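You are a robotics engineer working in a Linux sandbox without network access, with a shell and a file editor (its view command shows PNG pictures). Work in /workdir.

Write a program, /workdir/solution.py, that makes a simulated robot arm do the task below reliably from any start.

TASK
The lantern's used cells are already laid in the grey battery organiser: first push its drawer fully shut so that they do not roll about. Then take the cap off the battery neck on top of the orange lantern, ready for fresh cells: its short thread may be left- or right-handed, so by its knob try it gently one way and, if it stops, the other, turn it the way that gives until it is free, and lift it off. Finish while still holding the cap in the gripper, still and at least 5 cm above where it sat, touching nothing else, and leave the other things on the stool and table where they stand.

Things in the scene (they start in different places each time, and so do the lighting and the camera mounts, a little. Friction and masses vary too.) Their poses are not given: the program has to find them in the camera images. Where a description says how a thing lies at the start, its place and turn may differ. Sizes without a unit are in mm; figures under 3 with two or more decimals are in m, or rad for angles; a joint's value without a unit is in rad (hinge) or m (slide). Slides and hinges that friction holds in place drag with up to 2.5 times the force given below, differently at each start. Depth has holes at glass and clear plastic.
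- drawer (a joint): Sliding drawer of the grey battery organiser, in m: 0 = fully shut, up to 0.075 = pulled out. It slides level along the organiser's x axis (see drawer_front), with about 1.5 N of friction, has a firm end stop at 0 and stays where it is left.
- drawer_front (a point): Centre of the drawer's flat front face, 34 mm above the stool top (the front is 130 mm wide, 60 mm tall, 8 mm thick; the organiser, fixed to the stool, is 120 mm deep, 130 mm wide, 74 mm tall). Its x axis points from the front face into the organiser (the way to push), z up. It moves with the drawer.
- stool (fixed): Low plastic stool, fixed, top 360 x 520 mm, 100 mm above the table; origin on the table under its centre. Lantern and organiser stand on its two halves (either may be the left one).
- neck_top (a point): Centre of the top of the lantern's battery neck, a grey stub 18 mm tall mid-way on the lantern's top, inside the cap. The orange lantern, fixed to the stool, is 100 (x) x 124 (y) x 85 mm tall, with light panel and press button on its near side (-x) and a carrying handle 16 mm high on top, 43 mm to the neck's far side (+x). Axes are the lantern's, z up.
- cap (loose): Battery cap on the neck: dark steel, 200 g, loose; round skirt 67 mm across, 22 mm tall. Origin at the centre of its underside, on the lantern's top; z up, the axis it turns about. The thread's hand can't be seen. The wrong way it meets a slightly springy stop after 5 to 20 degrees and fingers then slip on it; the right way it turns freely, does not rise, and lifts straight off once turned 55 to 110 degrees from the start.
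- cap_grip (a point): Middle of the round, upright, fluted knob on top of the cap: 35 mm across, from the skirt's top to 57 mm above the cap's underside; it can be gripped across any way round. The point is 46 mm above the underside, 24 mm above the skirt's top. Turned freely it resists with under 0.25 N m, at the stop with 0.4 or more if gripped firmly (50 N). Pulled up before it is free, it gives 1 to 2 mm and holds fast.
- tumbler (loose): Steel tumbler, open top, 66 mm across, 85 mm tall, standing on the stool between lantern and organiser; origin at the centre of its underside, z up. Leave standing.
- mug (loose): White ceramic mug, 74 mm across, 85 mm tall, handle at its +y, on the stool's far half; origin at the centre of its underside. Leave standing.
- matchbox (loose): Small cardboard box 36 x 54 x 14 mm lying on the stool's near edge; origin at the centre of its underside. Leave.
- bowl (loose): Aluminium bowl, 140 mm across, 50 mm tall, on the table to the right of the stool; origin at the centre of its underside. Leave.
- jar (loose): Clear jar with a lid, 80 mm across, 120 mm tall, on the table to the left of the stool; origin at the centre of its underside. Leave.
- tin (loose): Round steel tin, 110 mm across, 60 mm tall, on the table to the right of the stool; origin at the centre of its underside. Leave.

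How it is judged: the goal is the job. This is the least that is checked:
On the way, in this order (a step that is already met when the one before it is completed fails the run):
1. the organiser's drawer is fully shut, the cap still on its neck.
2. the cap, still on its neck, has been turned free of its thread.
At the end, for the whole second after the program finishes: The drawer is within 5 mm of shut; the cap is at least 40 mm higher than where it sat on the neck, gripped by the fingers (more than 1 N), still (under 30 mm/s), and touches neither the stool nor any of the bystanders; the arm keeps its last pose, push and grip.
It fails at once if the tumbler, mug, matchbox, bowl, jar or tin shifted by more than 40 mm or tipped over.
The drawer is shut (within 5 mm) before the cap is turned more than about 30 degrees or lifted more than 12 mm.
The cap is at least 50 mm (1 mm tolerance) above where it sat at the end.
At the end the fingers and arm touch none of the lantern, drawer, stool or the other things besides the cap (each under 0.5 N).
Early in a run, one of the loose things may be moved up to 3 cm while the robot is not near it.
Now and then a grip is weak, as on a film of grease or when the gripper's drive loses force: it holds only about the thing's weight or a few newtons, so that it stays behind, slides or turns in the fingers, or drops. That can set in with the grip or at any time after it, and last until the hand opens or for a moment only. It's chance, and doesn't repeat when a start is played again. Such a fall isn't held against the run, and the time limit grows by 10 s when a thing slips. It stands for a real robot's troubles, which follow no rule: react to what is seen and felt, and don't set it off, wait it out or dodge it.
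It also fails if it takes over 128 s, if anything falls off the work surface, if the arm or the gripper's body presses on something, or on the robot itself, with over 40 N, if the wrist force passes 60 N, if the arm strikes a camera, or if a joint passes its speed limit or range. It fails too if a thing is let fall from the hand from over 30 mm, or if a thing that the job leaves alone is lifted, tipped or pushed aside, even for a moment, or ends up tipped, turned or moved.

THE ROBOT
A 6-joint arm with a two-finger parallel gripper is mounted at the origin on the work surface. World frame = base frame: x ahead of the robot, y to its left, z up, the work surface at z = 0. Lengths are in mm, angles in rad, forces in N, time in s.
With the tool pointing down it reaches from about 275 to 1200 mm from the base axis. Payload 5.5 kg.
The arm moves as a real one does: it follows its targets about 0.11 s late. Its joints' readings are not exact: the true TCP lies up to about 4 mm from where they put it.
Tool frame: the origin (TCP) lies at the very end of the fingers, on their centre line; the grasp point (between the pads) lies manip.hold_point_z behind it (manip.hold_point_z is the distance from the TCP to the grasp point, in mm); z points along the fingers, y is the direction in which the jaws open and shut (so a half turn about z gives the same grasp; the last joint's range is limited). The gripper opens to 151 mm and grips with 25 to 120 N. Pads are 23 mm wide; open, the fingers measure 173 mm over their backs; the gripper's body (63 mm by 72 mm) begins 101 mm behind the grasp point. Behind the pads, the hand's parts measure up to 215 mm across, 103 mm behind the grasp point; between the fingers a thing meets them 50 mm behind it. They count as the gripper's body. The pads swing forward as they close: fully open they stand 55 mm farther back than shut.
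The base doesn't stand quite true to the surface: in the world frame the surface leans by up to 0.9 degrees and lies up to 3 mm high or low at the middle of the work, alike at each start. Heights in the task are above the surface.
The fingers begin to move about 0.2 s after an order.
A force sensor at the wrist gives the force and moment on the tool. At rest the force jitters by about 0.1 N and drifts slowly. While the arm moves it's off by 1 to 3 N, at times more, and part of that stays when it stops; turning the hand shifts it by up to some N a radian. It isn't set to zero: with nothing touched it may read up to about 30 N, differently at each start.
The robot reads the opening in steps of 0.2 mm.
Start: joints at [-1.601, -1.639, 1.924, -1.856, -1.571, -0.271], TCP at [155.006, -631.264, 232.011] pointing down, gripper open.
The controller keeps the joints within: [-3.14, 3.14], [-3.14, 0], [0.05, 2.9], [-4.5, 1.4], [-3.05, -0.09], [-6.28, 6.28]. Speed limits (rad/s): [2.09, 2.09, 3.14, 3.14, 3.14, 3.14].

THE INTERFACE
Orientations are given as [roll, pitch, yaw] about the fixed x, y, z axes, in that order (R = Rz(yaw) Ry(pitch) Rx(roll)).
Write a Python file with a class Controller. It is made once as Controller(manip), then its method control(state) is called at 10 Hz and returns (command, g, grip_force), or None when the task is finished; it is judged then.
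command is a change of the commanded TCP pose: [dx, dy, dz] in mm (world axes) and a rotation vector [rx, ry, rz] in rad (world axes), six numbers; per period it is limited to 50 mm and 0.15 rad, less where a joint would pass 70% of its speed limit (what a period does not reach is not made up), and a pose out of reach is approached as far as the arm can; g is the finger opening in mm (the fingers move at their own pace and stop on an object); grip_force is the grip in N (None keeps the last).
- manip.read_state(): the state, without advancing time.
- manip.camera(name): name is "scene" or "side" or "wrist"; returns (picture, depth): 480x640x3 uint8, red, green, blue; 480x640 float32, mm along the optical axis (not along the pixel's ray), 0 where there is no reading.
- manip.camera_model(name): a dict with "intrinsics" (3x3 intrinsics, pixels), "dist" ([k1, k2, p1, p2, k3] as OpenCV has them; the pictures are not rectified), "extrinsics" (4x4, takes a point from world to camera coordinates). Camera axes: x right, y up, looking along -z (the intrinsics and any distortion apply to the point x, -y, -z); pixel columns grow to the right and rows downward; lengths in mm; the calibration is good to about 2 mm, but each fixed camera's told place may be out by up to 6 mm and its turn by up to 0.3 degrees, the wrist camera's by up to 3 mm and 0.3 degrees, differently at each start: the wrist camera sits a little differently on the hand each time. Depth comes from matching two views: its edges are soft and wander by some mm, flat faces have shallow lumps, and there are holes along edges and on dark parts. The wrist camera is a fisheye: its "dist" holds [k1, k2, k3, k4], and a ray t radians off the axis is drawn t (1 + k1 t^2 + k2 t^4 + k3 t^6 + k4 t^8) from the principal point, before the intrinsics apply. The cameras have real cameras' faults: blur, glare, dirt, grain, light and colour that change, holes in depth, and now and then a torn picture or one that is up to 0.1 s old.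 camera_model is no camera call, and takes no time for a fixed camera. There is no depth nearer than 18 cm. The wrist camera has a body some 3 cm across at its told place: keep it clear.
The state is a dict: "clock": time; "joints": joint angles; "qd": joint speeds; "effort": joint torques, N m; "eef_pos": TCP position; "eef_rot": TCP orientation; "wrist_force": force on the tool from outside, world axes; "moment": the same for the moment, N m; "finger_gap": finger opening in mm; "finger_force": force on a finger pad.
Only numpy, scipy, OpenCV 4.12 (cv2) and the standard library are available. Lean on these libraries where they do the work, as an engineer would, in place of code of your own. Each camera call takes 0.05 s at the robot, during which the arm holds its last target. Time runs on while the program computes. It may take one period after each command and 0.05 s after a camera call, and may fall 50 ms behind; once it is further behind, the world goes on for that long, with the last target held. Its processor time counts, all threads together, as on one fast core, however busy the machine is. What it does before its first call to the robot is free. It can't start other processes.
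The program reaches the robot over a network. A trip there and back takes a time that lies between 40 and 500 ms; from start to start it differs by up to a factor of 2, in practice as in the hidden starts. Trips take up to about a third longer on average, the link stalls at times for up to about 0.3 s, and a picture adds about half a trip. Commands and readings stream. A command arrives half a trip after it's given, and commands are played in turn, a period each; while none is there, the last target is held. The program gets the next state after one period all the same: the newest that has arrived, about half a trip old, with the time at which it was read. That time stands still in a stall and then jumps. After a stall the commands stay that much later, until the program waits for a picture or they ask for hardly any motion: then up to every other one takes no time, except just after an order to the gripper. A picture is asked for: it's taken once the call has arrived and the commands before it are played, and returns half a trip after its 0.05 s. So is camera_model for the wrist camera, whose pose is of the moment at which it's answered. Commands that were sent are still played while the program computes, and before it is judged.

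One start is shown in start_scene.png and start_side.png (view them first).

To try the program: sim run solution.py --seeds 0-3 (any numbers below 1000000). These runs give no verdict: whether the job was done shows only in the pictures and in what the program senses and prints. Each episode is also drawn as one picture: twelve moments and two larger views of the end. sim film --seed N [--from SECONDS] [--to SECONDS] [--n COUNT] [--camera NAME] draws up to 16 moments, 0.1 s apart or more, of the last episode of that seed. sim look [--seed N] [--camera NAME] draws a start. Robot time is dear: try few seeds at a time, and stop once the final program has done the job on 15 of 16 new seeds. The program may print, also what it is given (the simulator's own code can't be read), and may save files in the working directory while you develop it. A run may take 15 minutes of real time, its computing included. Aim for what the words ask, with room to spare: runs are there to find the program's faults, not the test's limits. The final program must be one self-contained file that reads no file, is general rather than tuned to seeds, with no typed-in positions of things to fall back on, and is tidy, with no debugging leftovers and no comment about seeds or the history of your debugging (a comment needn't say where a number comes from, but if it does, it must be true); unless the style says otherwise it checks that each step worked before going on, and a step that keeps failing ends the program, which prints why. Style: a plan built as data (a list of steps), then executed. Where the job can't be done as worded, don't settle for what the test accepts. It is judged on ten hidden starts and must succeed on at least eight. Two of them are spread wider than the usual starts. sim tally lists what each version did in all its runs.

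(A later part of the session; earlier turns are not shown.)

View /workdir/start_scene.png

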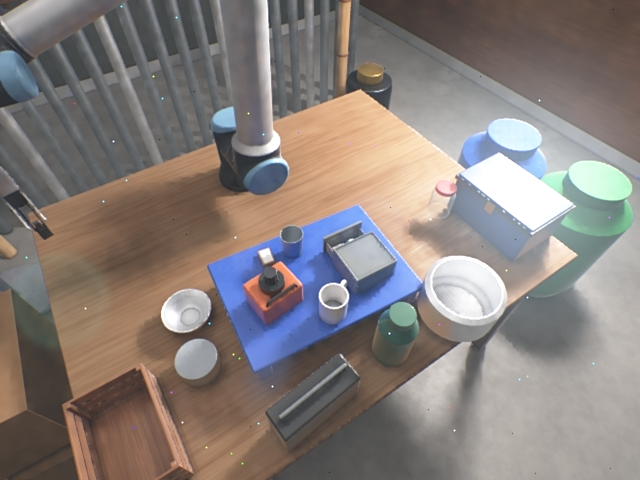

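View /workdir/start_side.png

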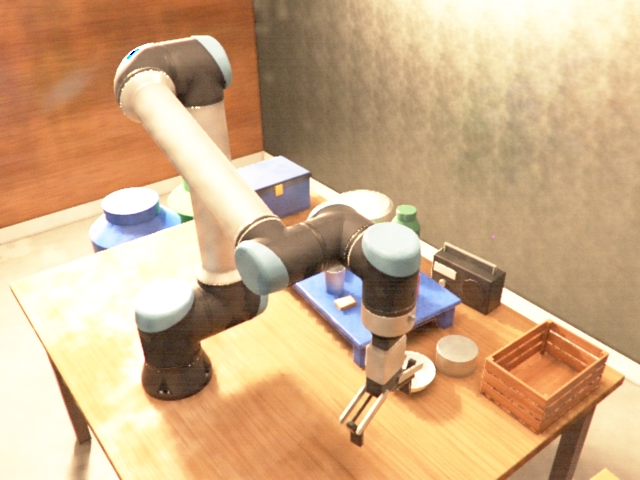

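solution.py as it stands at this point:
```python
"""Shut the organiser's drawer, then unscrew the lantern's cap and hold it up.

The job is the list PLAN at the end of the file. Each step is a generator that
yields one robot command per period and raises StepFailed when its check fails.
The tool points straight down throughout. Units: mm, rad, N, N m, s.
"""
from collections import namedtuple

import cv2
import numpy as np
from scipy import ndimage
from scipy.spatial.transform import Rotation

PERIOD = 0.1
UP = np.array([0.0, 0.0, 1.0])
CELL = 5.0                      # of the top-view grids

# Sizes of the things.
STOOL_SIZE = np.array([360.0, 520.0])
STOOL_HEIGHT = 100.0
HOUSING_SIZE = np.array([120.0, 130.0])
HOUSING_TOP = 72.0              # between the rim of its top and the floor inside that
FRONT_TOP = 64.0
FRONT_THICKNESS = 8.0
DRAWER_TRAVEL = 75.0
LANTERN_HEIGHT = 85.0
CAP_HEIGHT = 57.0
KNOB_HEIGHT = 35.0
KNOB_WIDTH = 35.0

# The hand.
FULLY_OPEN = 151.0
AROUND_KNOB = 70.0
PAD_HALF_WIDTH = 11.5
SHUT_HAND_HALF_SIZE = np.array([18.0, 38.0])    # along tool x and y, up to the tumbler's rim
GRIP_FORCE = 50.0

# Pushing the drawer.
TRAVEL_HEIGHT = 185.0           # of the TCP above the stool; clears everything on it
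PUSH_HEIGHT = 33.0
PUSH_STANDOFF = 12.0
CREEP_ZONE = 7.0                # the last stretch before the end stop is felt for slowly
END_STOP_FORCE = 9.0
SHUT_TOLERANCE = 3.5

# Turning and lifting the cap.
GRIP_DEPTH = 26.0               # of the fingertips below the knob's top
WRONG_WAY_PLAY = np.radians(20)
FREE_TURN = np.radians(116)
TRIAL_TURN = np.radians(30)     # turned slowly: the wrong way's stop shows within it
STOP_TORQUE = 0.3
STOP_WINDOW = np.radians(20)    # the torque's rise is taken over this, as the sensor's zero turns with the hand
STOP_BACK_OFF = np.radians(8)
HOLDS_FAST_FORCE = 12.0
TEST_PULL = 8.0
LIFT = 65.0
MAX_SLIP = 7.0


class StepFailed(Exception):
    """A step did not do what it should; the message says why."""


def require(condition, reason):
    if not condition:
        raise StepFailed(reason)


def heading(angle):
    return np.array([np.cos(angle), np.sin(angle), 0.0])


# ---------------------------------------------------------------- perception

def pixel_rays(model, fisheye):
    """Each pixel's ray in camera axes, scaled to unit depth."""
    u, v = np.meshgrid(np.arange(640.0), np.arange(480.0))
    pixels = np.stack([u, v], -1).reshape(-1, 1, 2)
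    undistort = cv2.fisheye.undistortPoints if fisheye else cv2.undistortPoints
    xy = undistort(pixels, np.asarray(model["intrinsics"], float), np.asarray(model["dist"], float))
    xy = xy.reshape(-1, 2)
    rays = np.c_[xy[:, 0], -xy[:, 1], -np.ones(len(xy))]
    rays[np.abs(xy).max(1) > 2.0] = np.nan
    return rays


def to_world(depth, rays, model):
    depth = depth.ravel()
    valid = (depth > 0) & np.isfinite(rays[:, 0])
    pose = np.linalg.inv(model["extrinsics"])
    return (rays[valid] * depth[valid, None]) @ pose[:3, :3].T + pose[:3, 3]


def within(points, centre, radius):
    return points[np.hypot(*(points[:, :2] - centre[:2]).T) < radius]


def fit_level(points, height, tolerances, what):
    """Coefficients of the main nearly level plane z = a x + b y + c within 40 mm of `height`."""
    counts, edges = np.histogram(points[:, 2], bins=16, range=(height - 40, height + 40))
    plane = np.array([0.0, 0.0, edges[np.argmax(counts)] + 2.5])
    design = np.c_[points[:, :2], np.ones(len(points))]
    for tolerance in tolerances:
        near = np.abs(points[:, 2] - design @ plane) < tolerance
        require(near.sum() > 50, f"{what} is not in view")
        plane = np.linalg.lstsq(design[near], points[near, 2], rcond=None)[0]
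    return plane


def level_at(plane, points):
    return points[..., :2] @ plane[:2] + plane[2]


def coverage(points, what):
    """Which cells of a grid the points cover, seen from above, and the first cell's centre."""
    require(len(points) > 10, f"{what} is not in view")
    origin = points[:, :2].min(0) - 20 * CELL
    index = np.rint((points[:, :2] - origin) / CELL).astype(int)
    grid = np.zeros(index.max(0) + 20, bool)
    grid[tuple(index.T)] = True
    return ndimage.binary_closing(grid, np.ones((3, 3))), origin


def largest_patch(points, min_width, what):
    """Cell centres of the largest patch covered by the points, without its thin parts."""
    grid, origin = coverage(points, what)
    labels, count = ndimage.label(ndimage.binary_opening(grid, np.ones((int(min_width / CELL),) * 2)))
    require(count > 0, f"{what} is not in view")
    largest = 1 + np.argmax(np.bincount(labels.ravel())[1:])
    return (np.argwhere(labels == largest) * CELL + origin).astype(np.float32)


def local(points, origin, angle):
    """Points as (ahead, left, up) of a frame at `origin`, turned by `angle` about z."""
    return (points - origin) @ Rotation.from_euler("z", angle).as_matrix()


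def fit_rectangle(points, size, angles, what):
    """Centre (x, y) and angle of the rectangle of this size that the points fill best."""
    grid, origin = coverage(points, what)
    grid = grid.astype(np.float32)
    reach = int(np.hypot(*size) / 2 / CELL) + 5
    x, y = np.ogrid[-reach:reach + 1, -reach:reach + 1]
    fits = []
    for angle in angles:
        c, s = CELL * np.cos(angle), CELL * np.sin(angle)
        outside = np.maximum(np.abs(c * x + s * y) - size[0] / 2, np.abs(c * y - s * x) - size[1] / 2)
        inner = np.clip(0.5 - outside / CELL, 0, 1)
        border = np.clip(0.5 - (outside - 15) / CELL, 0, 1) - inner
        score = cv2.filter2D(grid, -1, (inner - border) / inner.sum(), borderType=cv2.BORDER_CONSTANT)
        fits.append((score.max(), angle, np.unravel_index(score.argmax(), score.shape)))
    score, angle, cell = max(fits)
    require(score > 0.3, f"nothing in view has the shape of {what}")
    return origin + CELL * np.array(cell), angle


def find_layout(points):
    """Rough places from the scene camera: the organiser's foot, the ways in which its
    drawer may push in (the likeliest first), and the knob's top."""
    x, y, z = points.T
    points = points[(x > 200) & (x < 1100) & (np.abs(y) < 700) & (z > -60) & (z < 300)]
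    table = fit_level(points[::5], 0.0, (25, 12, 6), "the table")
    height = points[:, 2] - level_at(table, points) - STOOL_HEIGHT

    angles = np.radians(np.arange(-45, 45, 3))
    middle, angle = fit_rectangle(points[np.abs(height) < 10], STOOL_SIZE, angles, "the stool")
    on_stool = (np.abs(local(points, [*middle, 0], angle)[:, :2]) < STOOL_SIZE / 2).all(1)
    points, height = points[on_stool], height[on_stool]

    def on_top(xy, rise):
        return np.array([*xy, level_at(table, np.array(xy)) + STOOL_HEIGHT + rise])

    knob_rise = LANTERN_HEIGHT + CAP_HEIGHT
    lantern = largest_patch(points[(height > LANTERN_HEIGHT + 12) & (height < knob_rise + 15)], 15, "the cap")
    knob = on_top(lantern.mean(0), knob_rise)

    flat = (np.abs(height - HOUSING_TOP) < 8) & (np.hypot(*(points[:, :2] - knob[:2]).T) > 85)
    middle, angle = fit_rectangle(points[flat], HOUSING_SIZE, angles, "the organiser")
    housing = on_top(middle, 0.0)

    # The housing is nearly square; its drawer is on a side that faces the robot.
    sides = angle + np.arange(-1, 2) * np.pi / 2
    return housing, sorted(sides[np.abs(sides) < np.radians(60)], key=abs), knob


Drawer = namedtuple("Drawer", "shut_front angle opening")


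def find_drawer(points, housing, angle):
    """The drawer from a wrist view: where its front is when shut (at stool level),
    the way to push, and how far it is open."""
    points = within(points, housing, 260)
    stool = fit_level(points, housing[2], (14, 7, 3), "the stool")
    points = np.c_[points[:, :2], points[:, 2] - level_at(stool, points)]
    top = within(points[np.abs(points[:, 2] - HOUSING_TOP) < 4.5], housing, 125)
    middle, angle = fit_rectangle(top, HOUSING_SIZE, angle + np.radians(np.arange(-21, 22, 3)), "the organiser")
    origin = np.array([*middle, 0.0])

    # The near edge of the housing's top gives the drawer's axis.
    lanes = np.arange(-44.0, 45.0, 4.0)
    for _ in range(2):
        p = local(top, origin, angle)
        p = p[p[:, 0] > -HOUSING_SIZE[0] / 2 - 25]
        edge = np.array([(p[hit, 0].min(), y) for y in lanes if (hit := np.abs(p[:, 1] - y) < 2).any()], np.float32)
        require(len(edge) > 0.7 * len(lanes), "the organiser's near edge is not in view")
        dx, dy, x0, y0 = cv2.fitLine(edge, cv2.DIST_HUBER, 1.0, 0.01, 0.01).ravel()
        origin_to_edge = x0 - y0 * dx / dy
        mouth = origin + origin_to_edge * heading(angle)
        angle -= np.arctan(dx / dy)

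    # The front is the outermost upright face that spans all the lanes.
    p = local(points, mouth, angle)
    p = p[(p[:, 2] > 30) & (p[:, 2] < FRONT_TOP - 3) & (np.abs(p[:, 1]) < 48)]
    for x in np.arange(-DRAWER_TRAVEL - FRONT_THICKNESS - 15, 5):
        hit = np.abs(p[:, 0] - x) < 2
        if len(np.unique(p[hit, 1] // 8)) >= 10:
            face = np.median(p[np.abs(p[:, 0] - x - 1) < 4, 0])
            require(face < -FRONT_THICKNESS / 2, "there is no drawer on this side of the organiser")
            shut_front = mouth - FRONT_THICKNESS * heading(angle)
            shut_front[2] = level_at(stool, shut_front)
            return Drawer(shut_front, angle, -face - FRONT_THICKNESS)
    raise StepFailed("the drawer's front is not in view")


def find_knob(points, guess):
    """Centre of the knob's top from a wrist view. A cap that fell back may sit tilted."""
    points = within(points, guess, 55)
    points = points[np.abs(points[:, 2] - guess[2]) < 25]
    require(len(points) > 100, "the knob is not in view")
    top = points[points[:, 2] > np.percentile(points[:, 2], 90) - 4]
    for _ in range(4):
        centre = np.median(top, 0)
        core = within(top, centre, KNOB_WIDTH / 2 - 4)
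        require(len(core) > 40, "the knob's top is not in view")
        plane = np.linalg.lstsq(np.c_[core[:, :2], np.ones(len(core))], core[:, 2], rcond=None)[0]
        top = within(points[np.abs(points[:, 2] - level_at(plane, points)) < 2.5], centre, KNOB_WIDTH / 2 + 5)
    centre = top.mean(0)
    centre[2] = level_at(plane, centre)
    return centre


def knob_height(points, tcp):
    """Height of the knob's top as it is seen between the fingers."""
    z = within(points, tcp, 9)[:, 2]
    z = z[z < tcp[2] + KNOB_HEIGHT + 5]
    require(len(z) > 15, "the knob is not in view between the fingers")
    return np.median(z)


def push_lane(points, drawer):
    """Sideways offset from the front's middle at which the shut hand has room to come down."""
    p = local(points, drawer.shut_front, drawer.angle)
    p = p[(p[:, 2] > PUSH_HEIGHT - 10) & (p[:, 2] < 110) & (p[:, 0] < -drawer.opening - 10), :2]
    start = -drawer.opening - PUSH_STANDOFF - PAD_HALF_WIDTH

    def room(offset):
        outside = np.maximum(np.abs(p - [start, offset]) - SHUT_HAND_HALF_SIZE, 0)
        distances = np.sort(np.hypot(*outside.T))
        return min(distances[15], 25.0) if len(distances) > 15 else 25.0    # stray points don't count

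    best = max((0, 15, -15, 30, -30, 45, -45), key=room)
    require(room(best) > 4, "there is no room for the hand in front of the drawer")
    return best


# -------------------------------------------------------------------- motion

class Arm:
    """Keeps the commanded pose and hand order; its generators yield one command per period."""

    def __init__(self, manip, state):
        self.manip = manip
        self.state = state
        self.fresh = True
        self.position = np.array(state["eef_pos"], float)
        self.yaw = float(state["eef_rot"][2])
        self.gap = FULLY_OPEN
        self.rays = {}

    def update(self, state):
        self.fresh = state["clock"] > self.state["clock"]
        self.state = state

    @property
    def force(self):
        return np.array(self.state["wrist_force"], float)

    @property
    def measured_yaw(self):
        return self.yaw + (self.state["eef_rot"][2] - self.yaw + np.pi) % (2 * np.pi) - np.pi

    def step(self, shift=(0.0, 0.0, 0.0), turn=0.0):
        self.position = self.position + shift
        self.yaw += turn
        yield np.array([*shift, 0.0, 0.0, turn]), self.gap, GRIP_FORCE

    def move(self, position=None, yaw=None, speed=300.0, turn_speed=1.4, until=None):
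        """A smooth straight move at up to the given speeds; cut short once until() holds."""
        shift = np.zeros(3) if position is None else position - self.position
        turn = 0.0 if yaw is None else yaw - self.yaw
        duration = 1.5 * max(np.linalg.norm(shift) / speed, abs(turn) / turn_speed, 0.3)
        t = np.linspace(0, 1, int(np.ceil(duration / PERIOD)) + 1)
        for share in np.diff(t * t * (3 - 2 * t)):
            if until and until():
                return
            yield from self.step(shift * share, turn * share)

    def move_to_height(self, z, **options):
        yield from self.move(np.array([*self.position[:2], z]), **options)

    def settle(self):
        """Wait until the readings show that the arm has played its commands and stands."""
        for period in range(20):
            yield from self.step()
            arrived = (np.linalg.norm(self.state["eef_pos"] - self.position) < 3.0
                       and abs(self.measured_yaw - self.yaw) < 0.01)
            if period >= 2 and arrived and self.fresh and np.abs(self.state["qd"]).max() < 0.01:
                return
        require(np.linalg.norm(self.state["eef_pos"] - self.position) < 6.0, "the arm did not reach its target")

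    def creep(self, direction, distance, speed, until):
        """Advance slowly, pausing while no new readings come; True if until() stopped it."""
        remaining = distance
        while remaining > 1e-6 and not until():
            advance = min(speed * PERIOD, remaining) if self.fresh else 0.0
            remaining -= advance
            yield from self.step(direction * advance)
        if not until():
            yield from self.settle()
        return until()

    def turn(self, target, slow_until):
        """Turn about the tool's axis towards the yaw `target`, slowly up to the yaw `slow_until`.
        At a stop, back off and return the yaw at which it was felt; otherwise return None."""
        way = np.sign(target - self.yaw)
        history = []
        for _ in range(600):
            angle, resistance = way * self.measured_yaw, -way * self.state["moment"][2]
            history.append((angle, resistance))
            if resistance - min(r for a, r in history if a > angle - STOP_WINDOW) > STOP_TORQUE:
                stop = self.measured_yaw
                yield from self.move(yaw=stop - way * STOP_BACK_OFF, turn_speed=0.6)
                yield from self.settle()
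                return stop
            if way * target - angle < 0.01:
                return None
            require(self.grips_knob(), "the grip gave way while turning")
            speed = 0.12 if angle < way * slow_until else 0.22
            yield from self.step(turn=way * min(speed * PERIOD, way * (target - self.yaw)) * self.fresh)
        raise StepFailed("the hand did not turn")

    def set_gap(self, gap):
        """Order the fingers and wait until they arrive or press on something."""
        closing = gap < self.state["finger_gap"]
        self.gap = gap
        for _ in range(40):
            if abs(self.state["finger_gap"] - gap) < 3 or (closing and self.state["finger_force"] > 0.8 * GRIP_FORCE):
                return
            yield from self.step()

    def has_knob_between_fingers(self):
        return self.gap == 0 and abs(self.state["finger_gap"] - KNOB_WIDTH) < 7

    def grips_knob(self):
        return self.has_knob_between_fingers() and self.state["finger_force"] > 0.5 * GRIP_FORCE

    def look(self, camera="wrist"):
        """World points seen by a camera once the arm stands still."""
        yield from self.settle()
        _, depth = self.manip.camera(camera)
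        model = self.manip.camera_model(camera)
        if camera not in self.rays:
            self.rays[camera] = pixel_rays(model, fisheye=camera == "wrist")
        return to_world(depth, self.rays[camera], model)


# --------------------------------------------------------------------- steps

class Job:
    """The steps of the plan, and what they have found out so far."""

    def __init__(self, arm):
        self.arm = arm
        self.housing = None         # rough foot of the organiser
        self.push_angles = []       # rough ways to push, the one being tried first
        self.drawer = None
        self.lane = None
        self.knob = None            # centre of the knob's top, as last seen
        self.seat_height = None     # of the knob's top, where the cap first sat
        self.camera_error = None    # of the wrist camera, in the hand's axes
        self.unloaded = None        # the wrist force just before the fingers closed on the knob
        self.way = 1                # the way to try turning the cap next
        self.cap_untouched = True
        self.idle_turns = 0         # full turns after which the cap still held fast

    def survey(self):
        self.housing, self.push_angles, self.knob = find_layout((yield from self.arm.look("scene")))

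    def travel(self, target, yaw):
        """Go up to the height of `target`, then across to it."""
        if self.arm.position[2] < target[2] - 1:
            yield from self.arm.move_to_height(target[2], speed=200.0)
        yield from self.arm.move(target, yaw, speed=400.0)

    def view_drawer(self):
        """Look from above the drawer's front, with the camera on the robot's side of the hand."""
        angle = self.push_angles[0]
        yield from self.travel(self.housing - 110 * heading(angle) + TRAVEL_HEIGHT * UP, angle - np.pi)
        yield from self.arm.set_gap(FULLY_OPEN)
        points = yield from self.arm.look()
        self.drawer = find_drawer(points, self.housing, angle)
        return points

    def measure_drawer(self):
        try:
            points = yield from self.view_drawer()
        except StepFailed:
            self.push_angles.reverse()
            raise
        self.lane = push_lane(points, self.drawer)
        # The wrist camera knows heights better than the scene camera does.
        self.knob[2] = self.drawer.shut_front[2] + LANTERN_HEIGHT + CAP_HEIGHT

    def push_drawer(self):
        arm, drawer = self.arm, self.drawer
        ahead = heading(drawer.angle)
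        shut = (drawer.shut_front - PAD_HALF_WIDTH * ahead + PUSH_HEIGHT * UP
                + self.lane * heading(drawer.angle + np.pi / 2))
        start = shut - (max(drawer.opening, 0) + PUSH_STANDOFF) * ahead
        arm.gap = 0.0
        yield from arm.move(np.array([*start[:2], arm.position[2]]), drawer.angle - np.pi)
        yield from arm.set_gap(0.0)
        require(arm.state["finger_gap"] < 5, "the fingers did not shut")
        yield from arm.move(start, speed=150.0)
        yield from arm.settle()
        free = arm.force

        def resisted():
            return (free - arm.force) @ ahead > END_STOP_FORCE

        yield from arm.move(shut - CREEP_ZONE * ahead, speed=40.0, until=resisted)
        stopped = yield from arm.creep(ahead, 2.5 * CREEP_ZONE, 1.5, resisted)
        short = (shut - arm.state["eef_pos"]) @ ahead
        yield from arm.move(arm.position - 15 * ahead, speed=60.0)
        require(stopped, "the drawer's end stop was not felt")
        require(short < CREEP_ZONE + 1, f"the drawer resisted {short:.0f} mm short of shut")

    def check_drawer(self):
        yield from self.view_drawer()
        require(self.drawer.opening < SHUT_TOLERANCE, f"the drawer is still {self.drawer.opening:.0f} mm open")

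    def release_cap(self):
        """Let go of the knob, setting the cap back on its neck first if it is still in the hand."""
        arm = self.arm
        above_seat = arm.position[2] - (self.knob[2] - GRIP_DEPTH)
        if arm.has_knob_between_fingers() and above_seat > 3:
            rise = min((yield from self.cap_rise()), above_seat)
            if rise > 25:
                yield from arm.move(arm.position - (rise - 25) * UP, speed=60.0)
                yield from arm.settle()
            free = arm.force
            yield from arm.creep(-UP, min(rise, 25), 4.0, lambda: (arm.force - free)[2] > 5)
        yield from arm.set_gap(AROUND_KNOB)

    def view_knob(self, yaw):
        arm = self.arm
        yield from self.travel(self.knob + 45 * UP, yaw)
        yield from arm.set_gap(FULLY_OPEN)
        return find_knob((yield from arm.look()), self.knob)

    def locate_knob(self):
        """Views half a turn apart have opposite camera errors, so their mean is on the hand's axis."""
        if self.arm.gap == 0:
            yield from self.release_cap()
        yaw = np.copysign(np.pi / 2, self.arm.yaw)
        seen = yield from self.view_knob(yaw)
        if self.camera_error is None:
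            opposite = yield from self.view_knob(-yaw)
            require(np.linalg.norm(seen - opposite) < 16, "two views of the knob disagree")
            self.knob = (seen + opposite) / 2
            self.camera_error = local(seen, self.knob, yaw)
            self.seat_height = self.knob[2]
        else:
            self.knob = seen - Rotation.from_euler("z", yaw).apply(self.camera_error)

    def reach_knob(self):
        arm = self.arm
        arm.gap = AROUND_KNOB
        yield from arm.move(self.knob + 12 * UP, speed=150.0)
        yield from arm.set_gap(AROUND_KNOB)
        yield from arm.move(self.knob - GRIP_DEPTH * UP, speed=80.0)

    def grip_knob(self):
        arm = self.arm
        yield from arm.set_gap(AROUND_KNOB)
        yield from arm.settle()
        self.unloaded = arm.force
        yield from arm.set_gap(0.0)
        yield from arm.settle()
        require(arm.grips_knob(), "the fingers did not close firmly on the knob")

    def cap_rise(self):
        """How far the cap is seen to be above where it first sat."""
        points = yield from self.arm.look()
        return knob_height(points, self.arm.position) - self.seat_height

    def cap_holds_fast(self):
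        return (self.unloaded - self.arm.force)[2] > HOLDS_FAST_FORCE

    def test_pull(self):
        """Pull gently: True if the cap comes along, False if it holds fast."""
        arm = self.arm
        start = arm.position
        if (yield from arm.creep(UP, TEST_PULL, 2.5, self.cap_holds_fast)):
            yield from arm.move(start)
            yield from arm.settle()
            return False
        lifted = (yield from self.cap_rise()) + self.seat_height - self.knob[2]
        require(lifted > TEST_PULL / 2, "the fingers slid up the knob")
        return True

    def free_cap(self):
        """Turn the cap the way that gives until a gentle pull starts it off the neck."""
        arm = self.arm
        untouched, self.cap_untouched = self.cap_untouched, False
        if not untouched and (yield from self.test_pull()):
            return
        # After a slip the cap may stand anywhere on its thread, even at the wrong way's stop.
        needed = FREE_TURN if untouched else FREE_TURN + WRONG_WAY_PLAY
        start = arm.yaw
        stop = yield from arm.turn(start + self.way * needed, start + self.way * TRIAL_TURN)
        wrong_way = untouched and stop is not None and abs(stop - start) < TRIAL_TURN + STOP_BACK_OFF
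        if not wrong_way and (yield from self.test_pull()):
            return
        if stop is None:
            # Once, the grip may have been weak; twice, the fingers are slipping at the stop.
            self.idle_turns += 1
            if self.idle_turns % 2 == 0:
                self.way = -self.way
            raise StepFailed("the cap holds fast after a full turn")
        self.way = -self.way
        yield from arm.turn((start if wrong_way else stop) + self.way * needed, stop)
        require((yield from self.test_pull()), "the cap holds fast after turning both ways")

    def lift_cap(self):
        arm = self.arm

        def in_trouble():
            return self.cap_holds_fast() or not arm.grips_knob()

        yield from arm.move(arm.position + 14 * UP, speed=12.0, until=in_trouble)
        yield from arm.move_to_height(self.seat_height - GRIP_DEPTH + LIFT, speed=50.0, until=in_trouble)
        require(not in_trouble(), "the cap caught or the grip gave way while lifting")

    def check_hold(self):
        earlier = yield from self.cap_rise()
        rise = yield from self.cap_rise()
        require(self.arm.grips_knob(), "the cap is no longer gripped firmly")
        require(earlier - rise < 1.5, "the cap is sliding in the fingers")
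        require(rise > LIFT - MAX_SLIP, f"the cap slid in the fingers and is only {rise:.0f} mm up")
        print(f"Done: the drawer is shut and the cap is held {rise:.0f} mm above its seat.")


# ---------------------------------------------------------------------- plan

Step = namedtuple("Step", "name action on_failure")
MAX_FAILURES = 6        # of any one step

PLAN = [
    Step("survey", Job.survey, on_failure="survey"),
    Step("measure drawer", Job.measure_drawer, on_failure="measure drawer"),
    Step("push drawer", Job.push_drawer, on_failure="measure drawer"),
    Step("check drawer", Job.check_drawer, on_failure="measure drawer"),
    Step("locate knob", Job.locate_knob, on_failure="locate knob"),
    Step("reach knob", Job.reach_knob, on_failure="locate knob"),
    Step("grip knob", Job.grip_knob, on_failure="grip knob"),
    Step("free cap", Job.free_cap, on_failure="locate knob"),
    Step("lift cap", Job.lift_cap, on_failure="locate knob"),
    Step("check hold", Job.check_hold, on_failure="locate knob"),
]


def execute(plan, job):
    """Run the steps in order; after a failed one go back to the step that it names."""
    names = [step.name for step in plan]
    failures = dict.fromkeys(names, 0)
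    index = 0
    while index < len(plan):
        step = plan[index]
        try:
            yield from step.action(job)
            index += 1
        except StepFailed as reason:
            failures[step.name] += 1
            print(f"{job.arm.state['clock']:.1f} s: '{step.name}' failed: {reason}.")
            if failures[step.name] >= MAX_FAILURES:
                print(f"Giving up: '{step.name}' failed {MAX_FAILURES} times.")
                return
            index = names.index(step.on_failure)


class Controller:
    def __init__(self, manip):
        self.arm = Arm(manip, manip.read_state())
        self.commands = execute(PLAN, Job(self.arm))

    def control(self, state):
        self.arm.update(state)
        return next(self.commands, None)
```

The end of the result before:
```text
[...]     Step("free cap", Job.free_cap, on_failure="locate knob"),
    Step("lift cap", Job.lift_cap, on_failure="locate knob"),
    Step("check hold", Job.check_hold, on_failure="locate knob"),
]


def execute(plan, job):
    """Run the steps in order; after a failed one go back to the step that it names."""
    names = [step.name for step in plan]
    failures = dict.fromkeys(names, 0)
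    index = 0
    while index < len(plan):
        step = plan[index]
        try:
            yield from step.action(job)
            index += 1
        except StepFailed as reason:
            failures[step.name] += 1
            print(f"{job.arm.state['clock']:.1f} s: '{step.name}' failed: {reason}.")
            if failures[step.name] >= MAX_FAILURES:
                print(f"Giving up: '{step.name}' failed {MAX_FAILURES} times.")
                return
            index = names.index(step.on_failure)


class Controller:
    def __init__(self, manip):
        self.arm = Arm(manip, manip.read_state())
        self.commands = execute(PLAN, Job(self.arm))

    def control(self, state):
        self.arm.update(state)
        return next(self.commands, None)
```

```bash
cd /workdir; python3 - <<'E'
s=open('solution.py').read()
def rep(a,b):
    global s
    assert s.count(a)==1,a
    s=s.replace(a,b)
rep("return (np.argwhere(labels == largest) * CELL + origin).astype(np.float32)","return np.argwhere(labels == largest) * CELL + origin")
rep('''        require(np.linalg.norm(self.state["eef_pos"] - self.position) < 6.0, "the arm did not reach its target")
''','''        if np.linalg.norm(self.state["eef_pos"] - self.position) > 6.0:
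            self.adopt_measured_pose()
            raise StepFailed("the arm did not reach its target")

    def adopt_measured_pose(self):
        """At rest in free air: allow for any part of a fast move that the controller cut off."""
        self.state = self.manip.read_state()
        self.position, self.yaw = np.array(self.state["eef_pos"], float), self.measured_yaw
''')
rep('''        points = yield from self.arm.look()
        self.drawer = find_drawer''','''        points = yield from self.arm.look()
        self.arm.adopt_measured_pose()
        self.drawer = find_drawer''')
rep("yaw, speed=400.0)","yaw, speed=330.0)")
rep('''        arm = self.arm
        yield from self.travel(self.knob + 45 * UP, yaw)
        yield from arm.set_gap(FULLY_OPEN)
        return find_knob((yield from arm.look()), self.knob)
''','''        yield from self.travel(self.knob + 45 * UP, yaw)
        yield from self.arm.set_gap(FULLY_OPEN)
        return find_knob((yield from self.arm.look()), self.knob)
''')
rep('''WRONG_WAY_PLAY = np.radians(20)
FREE_TURN = np.radians(116)
''','''FREE_TURN = np.radians(116)     # frees the cap from where it starts
WHOLE_THREAD = np.radians(136)  # frees it from anywhere, even from the wrong way's stop
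''')
rep('''        # After a slip the cap may stand anywhere on its thread, even at the wrong way's stop.
        needed = FREE_TURN if untouched else FREE_TURN + WRONG_WAY_PLAY
''','''        needed = FREE_TURN if untouched else WHOLE_THREAD
''')
rep('''        yield from arm.turn((start if wrong_way else stop) + self.way * needed, stop)
''','''        target = start + self.way * FREE_TURN if wrong_way else arm.yaw + self.way * WHOLE_THREAD
        yield from arm.turn(target, slow_until=arm.yaw)
''')
rep("start + self.way * needed, start + self.way * TRIAL_TURN)","start + self.way * needed, slow_until=start + self.way * TRIAL_TURN)")
rep('''        print(f"Done: the drawer is shut and the cap is held {rise:.0f} mm above its seat.")''','''        print(f"Done: the drawer is seen {max(self.drawer.opening, 0):.1f} mm from shut, "
              f"and the cap is held {rise:.0f} mm above its seat.")''')
open('solution.py','w').write(s)
E
sim run solution.py --seeds 100-103
```

```text
seed 100: ran (67.64 s, 0.26 s of it while the program computed)
  peaks (forces smoothed over 0.04 s; joint_speed as a share of its limit): {'wrist_N': 20.95, 'joint_speed': 0.52}
  printed:
    45.6 s: 'free cap' failed: the fingers slid up the knob.
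    Done: the drawer is seen 0.2 mm from shut, and the cap is held 65 mm above its seat.
seed 101: ran (55.83 s, 0.27 s of it while the program computed)
  peaks (forces smoothed over 0.04 s; joint_speed as a share of its limit): {'wrist_N': 23.82, 'joint_speed': 0.54}
  printed:
    Done: the drawer is seen 0.6 mm from shut, and the cap is held 64 mm above its seat.
seed 102: ran (56.03 s, 0.28 s of it while the program computed)
  peaks (forces smoothed over 0.04 s; joint_speed as a share of its limit): {'wrist_N': 23.41, 'joint_speed': 0.58}
  printed:
    Done: the drawer is seen 0.0 mm from shut, and the cap is held 64 mm above its seat.
seed 103: ran (55.55 s, 0.28 s of it while the program computed)
  peaks (forces smoothed over 0.04 s; joint_speed as a share of its limit): {'wrist_N': 22.48, 'joint_speed': 0.48}
  printed:
    Done: the drawer is seen 1.1 mm from shut, and the cap is held 64 mm above its seat.
seed 100 drawn, picture: /workdir/pics/film_40_100.png
seed 101 drawn, picture: /workdir/pics/film_40_101.png
seed 102 drawn, picture: /workdir/pics/film_40_102.png
seed 103 drawn, picture: /workdir/pics/film_40_103.png
4 run
```

View /workdir/pics/film_40_100.png

```bash
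cd /workdir; sim run solution.py --seeds 104-109
```

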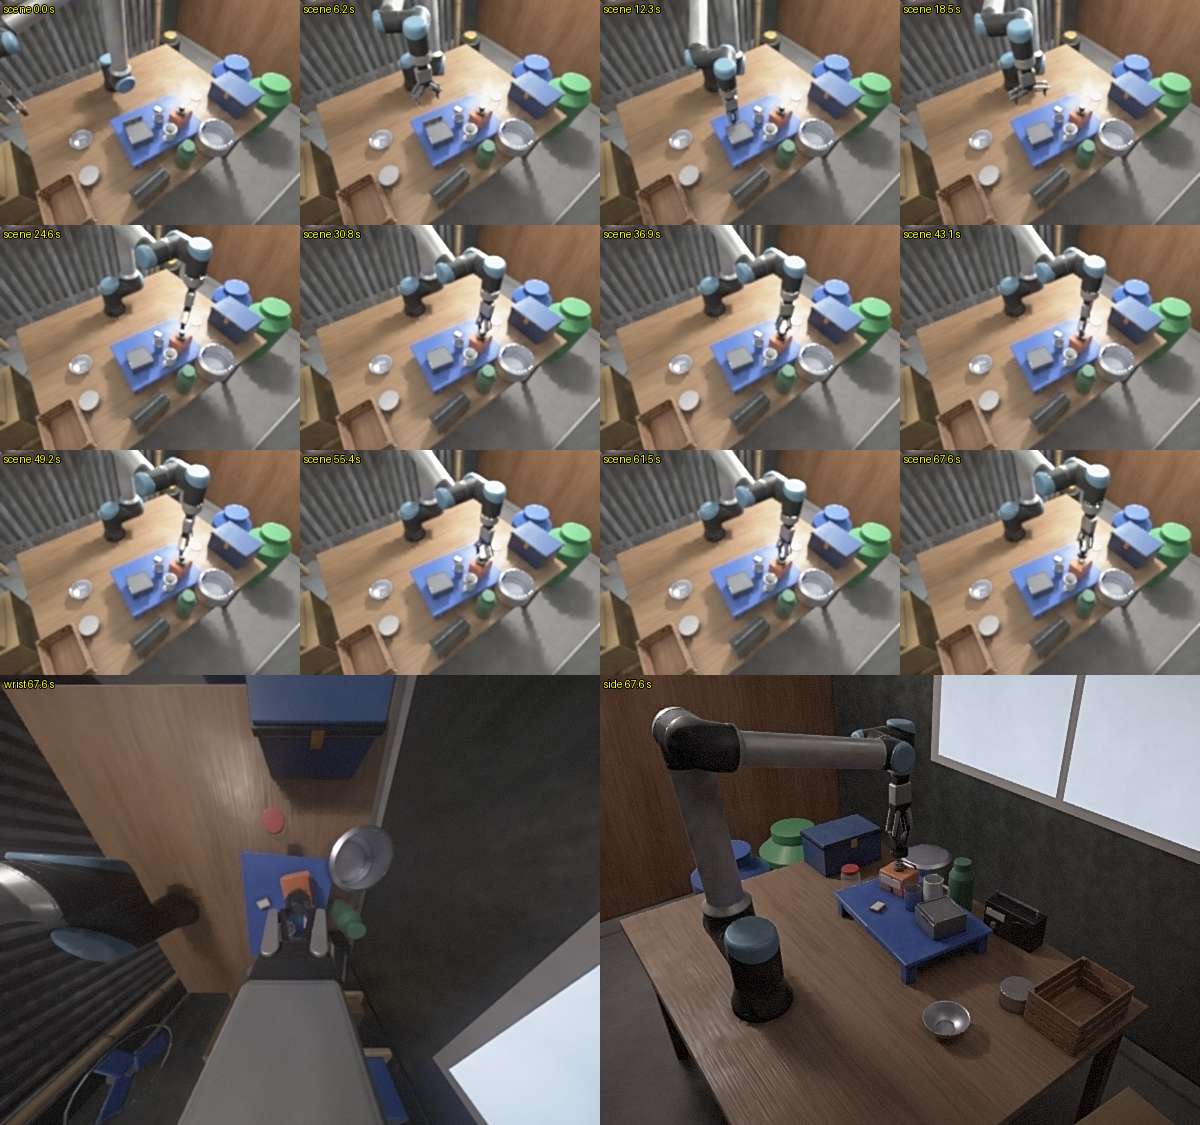

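```text
seed 104: ran (60.01 s, 0.25 s of it while the program computed)
  peaks (forces smoothed over 0.04 s; joint_speed as a share of its limit): {'wrist_N': 24.56, 'joint_speed': 0.49}
  printed:
    Done: the drawer is seen 0.7 mm from shut, and the cap is held 64 mm above its seat.
seed 105: ran (56.81 s, 0.25 s of it while the program computed)
  peaks (forces smoothed over 0.04 s; joint_speed as a share of its limit): {'wrist_N': 21.38, 'joint_speed': 0.54}
  printed:
    Done: the drawer is seen 0.8 mm from shut, and the cap is held 64 mm above its seat.
seed 106: ran (56.13 s, 0.25 s of it while the program computed)
  peaks (forces smoothed over 0.04 s; joint_speed as a share of its limit): {'wrist_N': 25.22, 'joint_speed': 0.54}
  printed:
    Done: the drawer is seen 0.5 mm from shut, and the cap is held 64 mm above its seat.
seed 107: ran (59.18 s, 0.26 s of it while the program computed)
  peaks (forces smoothed over 0.04 s; joint_speed as a share of its limit): {'wrist_N': 24.54, 'joint_speed': 0.55}
  printed:
    Done: the drawer is seen 0.0 mm from shut, and the cap is held 64 mm above its seat.
seed 108: ran (54.16 s, 0.23 s of it while the program computed)
  peaks (forces smoothed over 0.04 s; joint_speed as a share of its limit): {'wrist_N': 17.7, 'joint_speed': 0.54}
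  printed:
    Done: the drawer is seen 0.5 mm from shut, and the cap is held 64 mm above its seat.
seed 109: ran (55.93 s, 0.27 s of it while the program computed)
  peaks (forces smoothed over 0.04 s; joint_speed as a share of its limit): {'wrist_N': 20.67, 'joint_speed': 0.49}
  printed:
    Done: the drawer is seen 0.7 mm from shut, and the cap is held 64 mm above its seat.
seed 104 drawn, picture: /workdir/pics/film_46_104.png
seed 105 drawn, picture: /workdir/pics/film_46_105.png
seed 106 drawn, picture: /workdir/pics/film_46_106.png
seed 107 drawn, picture: /workdir/pics/film_46_107.png
seed 108 drawn, picture: /workdir/pics/film_46_108.png
seed 109 drawn, picture: /workdir/pics/film_46_109.png
6 run
```

```bash
cd /workdir; sim run solution.py --seeds 110-115; python3 - <<'E'
import cv2,glob,numpy as np
T=[]
for s in range(100,116):
    im=cv2.imread(sorted(glob.glob('pics/film_*_%d.png'%s))[-1])
    a=cv2.resize(im[70:200,60:260],(240,156));b=cv2.resize(im[520:650,960:1160],(240,156))
    c=cv2.resize(im[790:990,790:1090],(480,320),interpolation=cv2.INTER_CUBIC)
    t=np.vstack([np.hstack([a,b]),c]);cv2.putText(t,str(s),(5,180),0,.7,(0,255,255),2);T.append(t)
cv2.imwrite('m.png',np.vstack([np.hstack(T[i:i+4]) for i in range(0,16,4)]))
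E
sim tally
```

View /workdir/m.png

```text
seed 110: ran (56.85 s, 0.29 s of it while the program computed)
  peaks (forces smoothed over 0.04 s; joint_speed as a share of its limit): {'wrist_N': 22.73, 'joint_speed': 0.51}
  printed:
    Done: the drawer is seen 0.6 mm from shut, and the cap is held 64 mm above its seat.
seed 111: ran (54.34 s, 0.29 s of it while the program computed)
  peaks (forces smoothed over 0.04 s; joint_speed as a share of its limit): {'wrist_N': 18.23, 'joint_speed': 0.5}
  printed:
    Done: the drawer is seen 0.4 mm from shut, and the cap is held 64 mm above its seat.
seed 112: ran (95.77 s, 0.26 s of it while the program computed)
  peaks (forces smoothed over 0.04 s; joint_speed as a share of its limit): {'wrist_N': 25.3, 'joint_speed': 0.47}
  printed:
    50.3 s: 'free cap' failed: the fingers slid up the knob.
    Done: the drawer is seen 0.1 mm from shut, and the cap is held 64 mm above its seat.
seed 113: ran (57.58 s, 0.26 s of it while the program computed)
  peaks (forces smoothed over 0.04 s; joint_speed as a share of its limit): {'wrist_N': 22.39, 'joint_speed': 0.54}
  printed:
    Done: the drawer is seen 0.0 mm from shut, and the cap is held 64 mm above its seat.
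seed 114: ran (58.54 s, 0.23 s of it while the program computed)
  peaks (forces smoothed over 0.04 s; joint_speed as a share of its limit): {'wrist_N': 20.92, 'joint_speed': 0.5}
  printed:
    Done: the drawer is seen 0.2 mm from shut, and the cap is held 64 mm above its seat.
seed 115: ran (55.54 s, 0.23 s of it while the program computed)
  peaks (forces smoothed over 0.04 s; joint_speed as a share of its limit): {'wrist_N': 21.76, 'joint_speed': 0.56}
  printed:
    Done: the drawer is seen 0.9 mm from shut, and the cap is held 64 mm above its seat.
seed 110 drawn, picture: /workdir/pics/film_52_110.png
seed 111 drawn, picture: /workdir/pics/film_52_111.png
seed 112 drawn, picture: /workdir/pics/film_52_112.png
seed 113 drawn, picture: /workdir/pics/film_52_113.png
seed 114 drawn, picture: /workdir/pics/film_52_114.png
seed 115 drawn, picture: /workdir/pics/film_52_115.png
6 run
version 1, probe.py: 1 runs, on seeds 0; peak wrist force 0 N, highest fall 0 mm, largest shift of a thing to be left alone 0 mm
version 2, probe2.py: 3 runs, on seeds 0,5-6; peak wrist force 2 N, highest fall 0 mm, largest shift of a thing to be left alone 0 mm
version 3, exp.py: 2 runs, on seeds 0,5; peak wrist force 36 N, highest fall 0 mm, largest shift of a thing to be left alone 0 mm
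version 4, dev.py: 3 runs, on seeds 0-1,5; peak wrist force 24 N, highest fall 0 mm, largest shift of a thing to be left alone 0 mm
version 5, injA.py: 2 runs, on seeds 2-3; peak wrist force 20 N, highest fall 43 mm, largest shift of a thing to be left alone 0 mm
version 6, injB.py: 2 runs, on seeds 0,4; peak wrist force 26 N, highest fall 0 mm, largest shift of a thing to be left alone 0 mm
version 7, injA.py: 1 runs, on seeds 3; peak wrist force 19 N, highest fall 43 mm, largest shift of a thing to be left alone 0 mm
version 8, injC.py: 2 runs, on seeds 6-7; peak wrist force 27 N, highest fall 0 mm, largest shift of a thing to be left alone 0 mm
version 9, snap.py: 20 runs, on seeds 8-27; peak wrist force 0 N, highest fall 0 mm, largest shift of a thing to be left alone 0 mm
version 10, solution.py as it stands: 16 runs, on seeds 100-115; peak wrist force 25 N, highest fall 0 mm, largest shift of a thing to be left alone 0 mm
```

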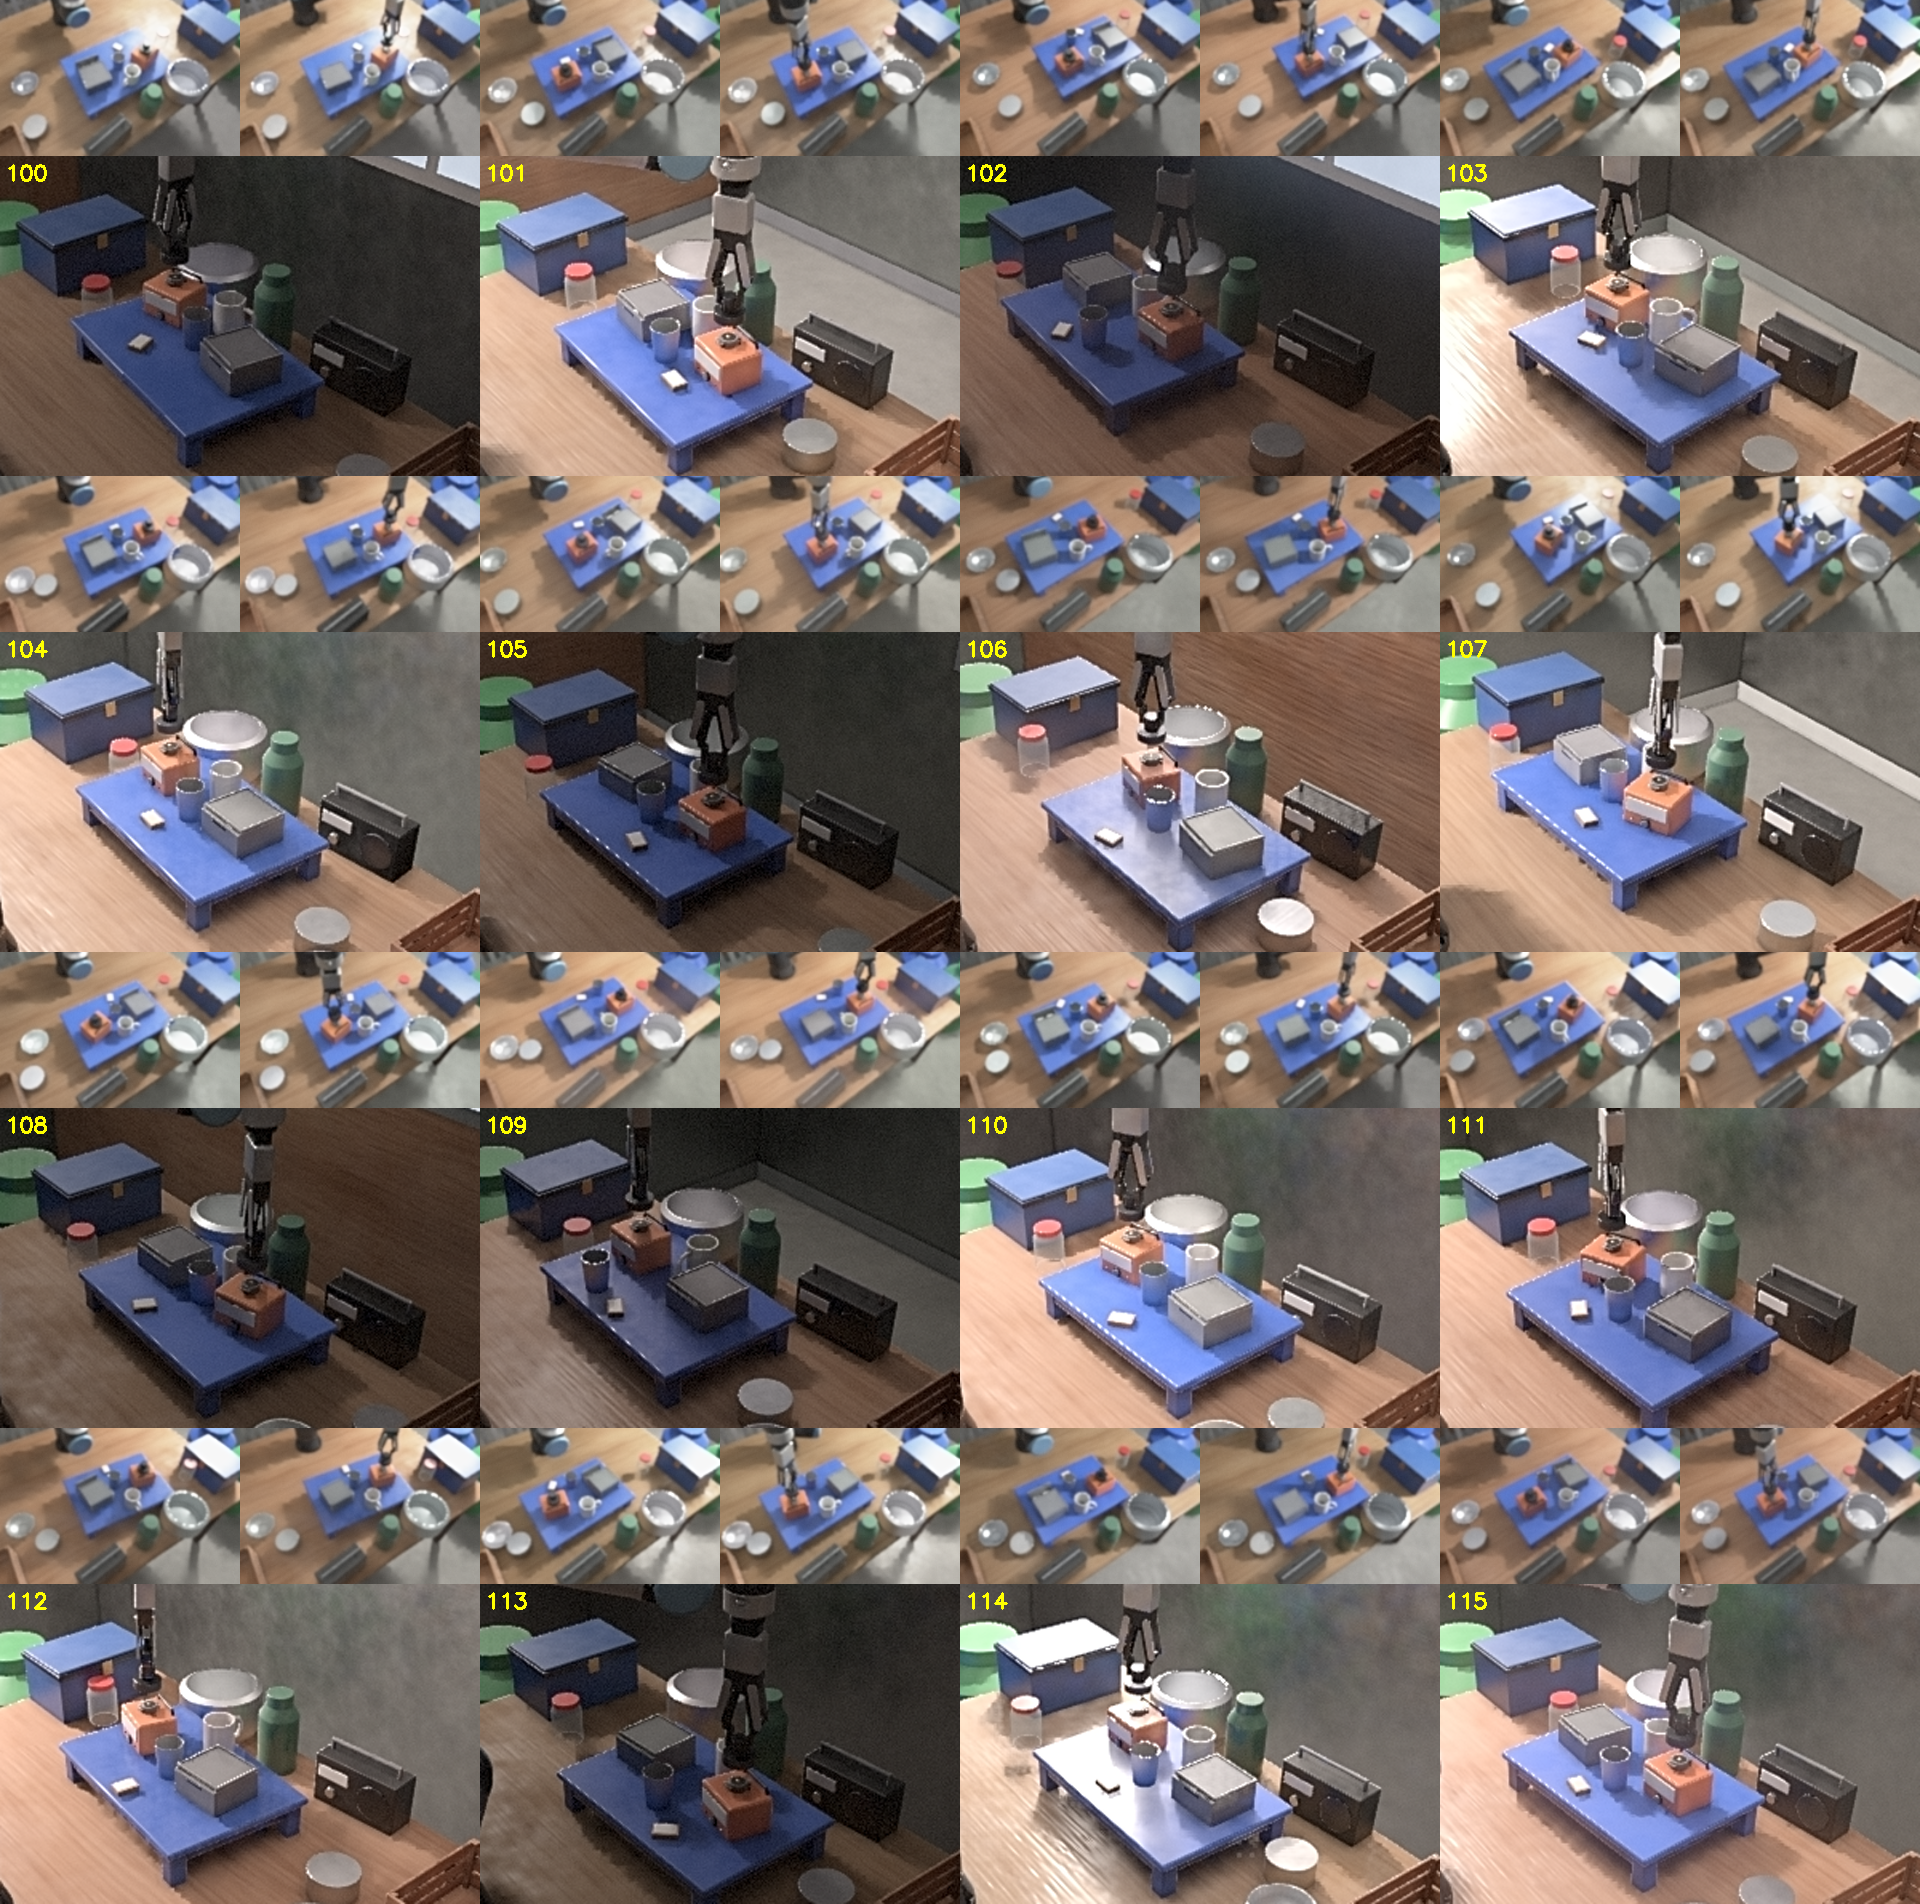

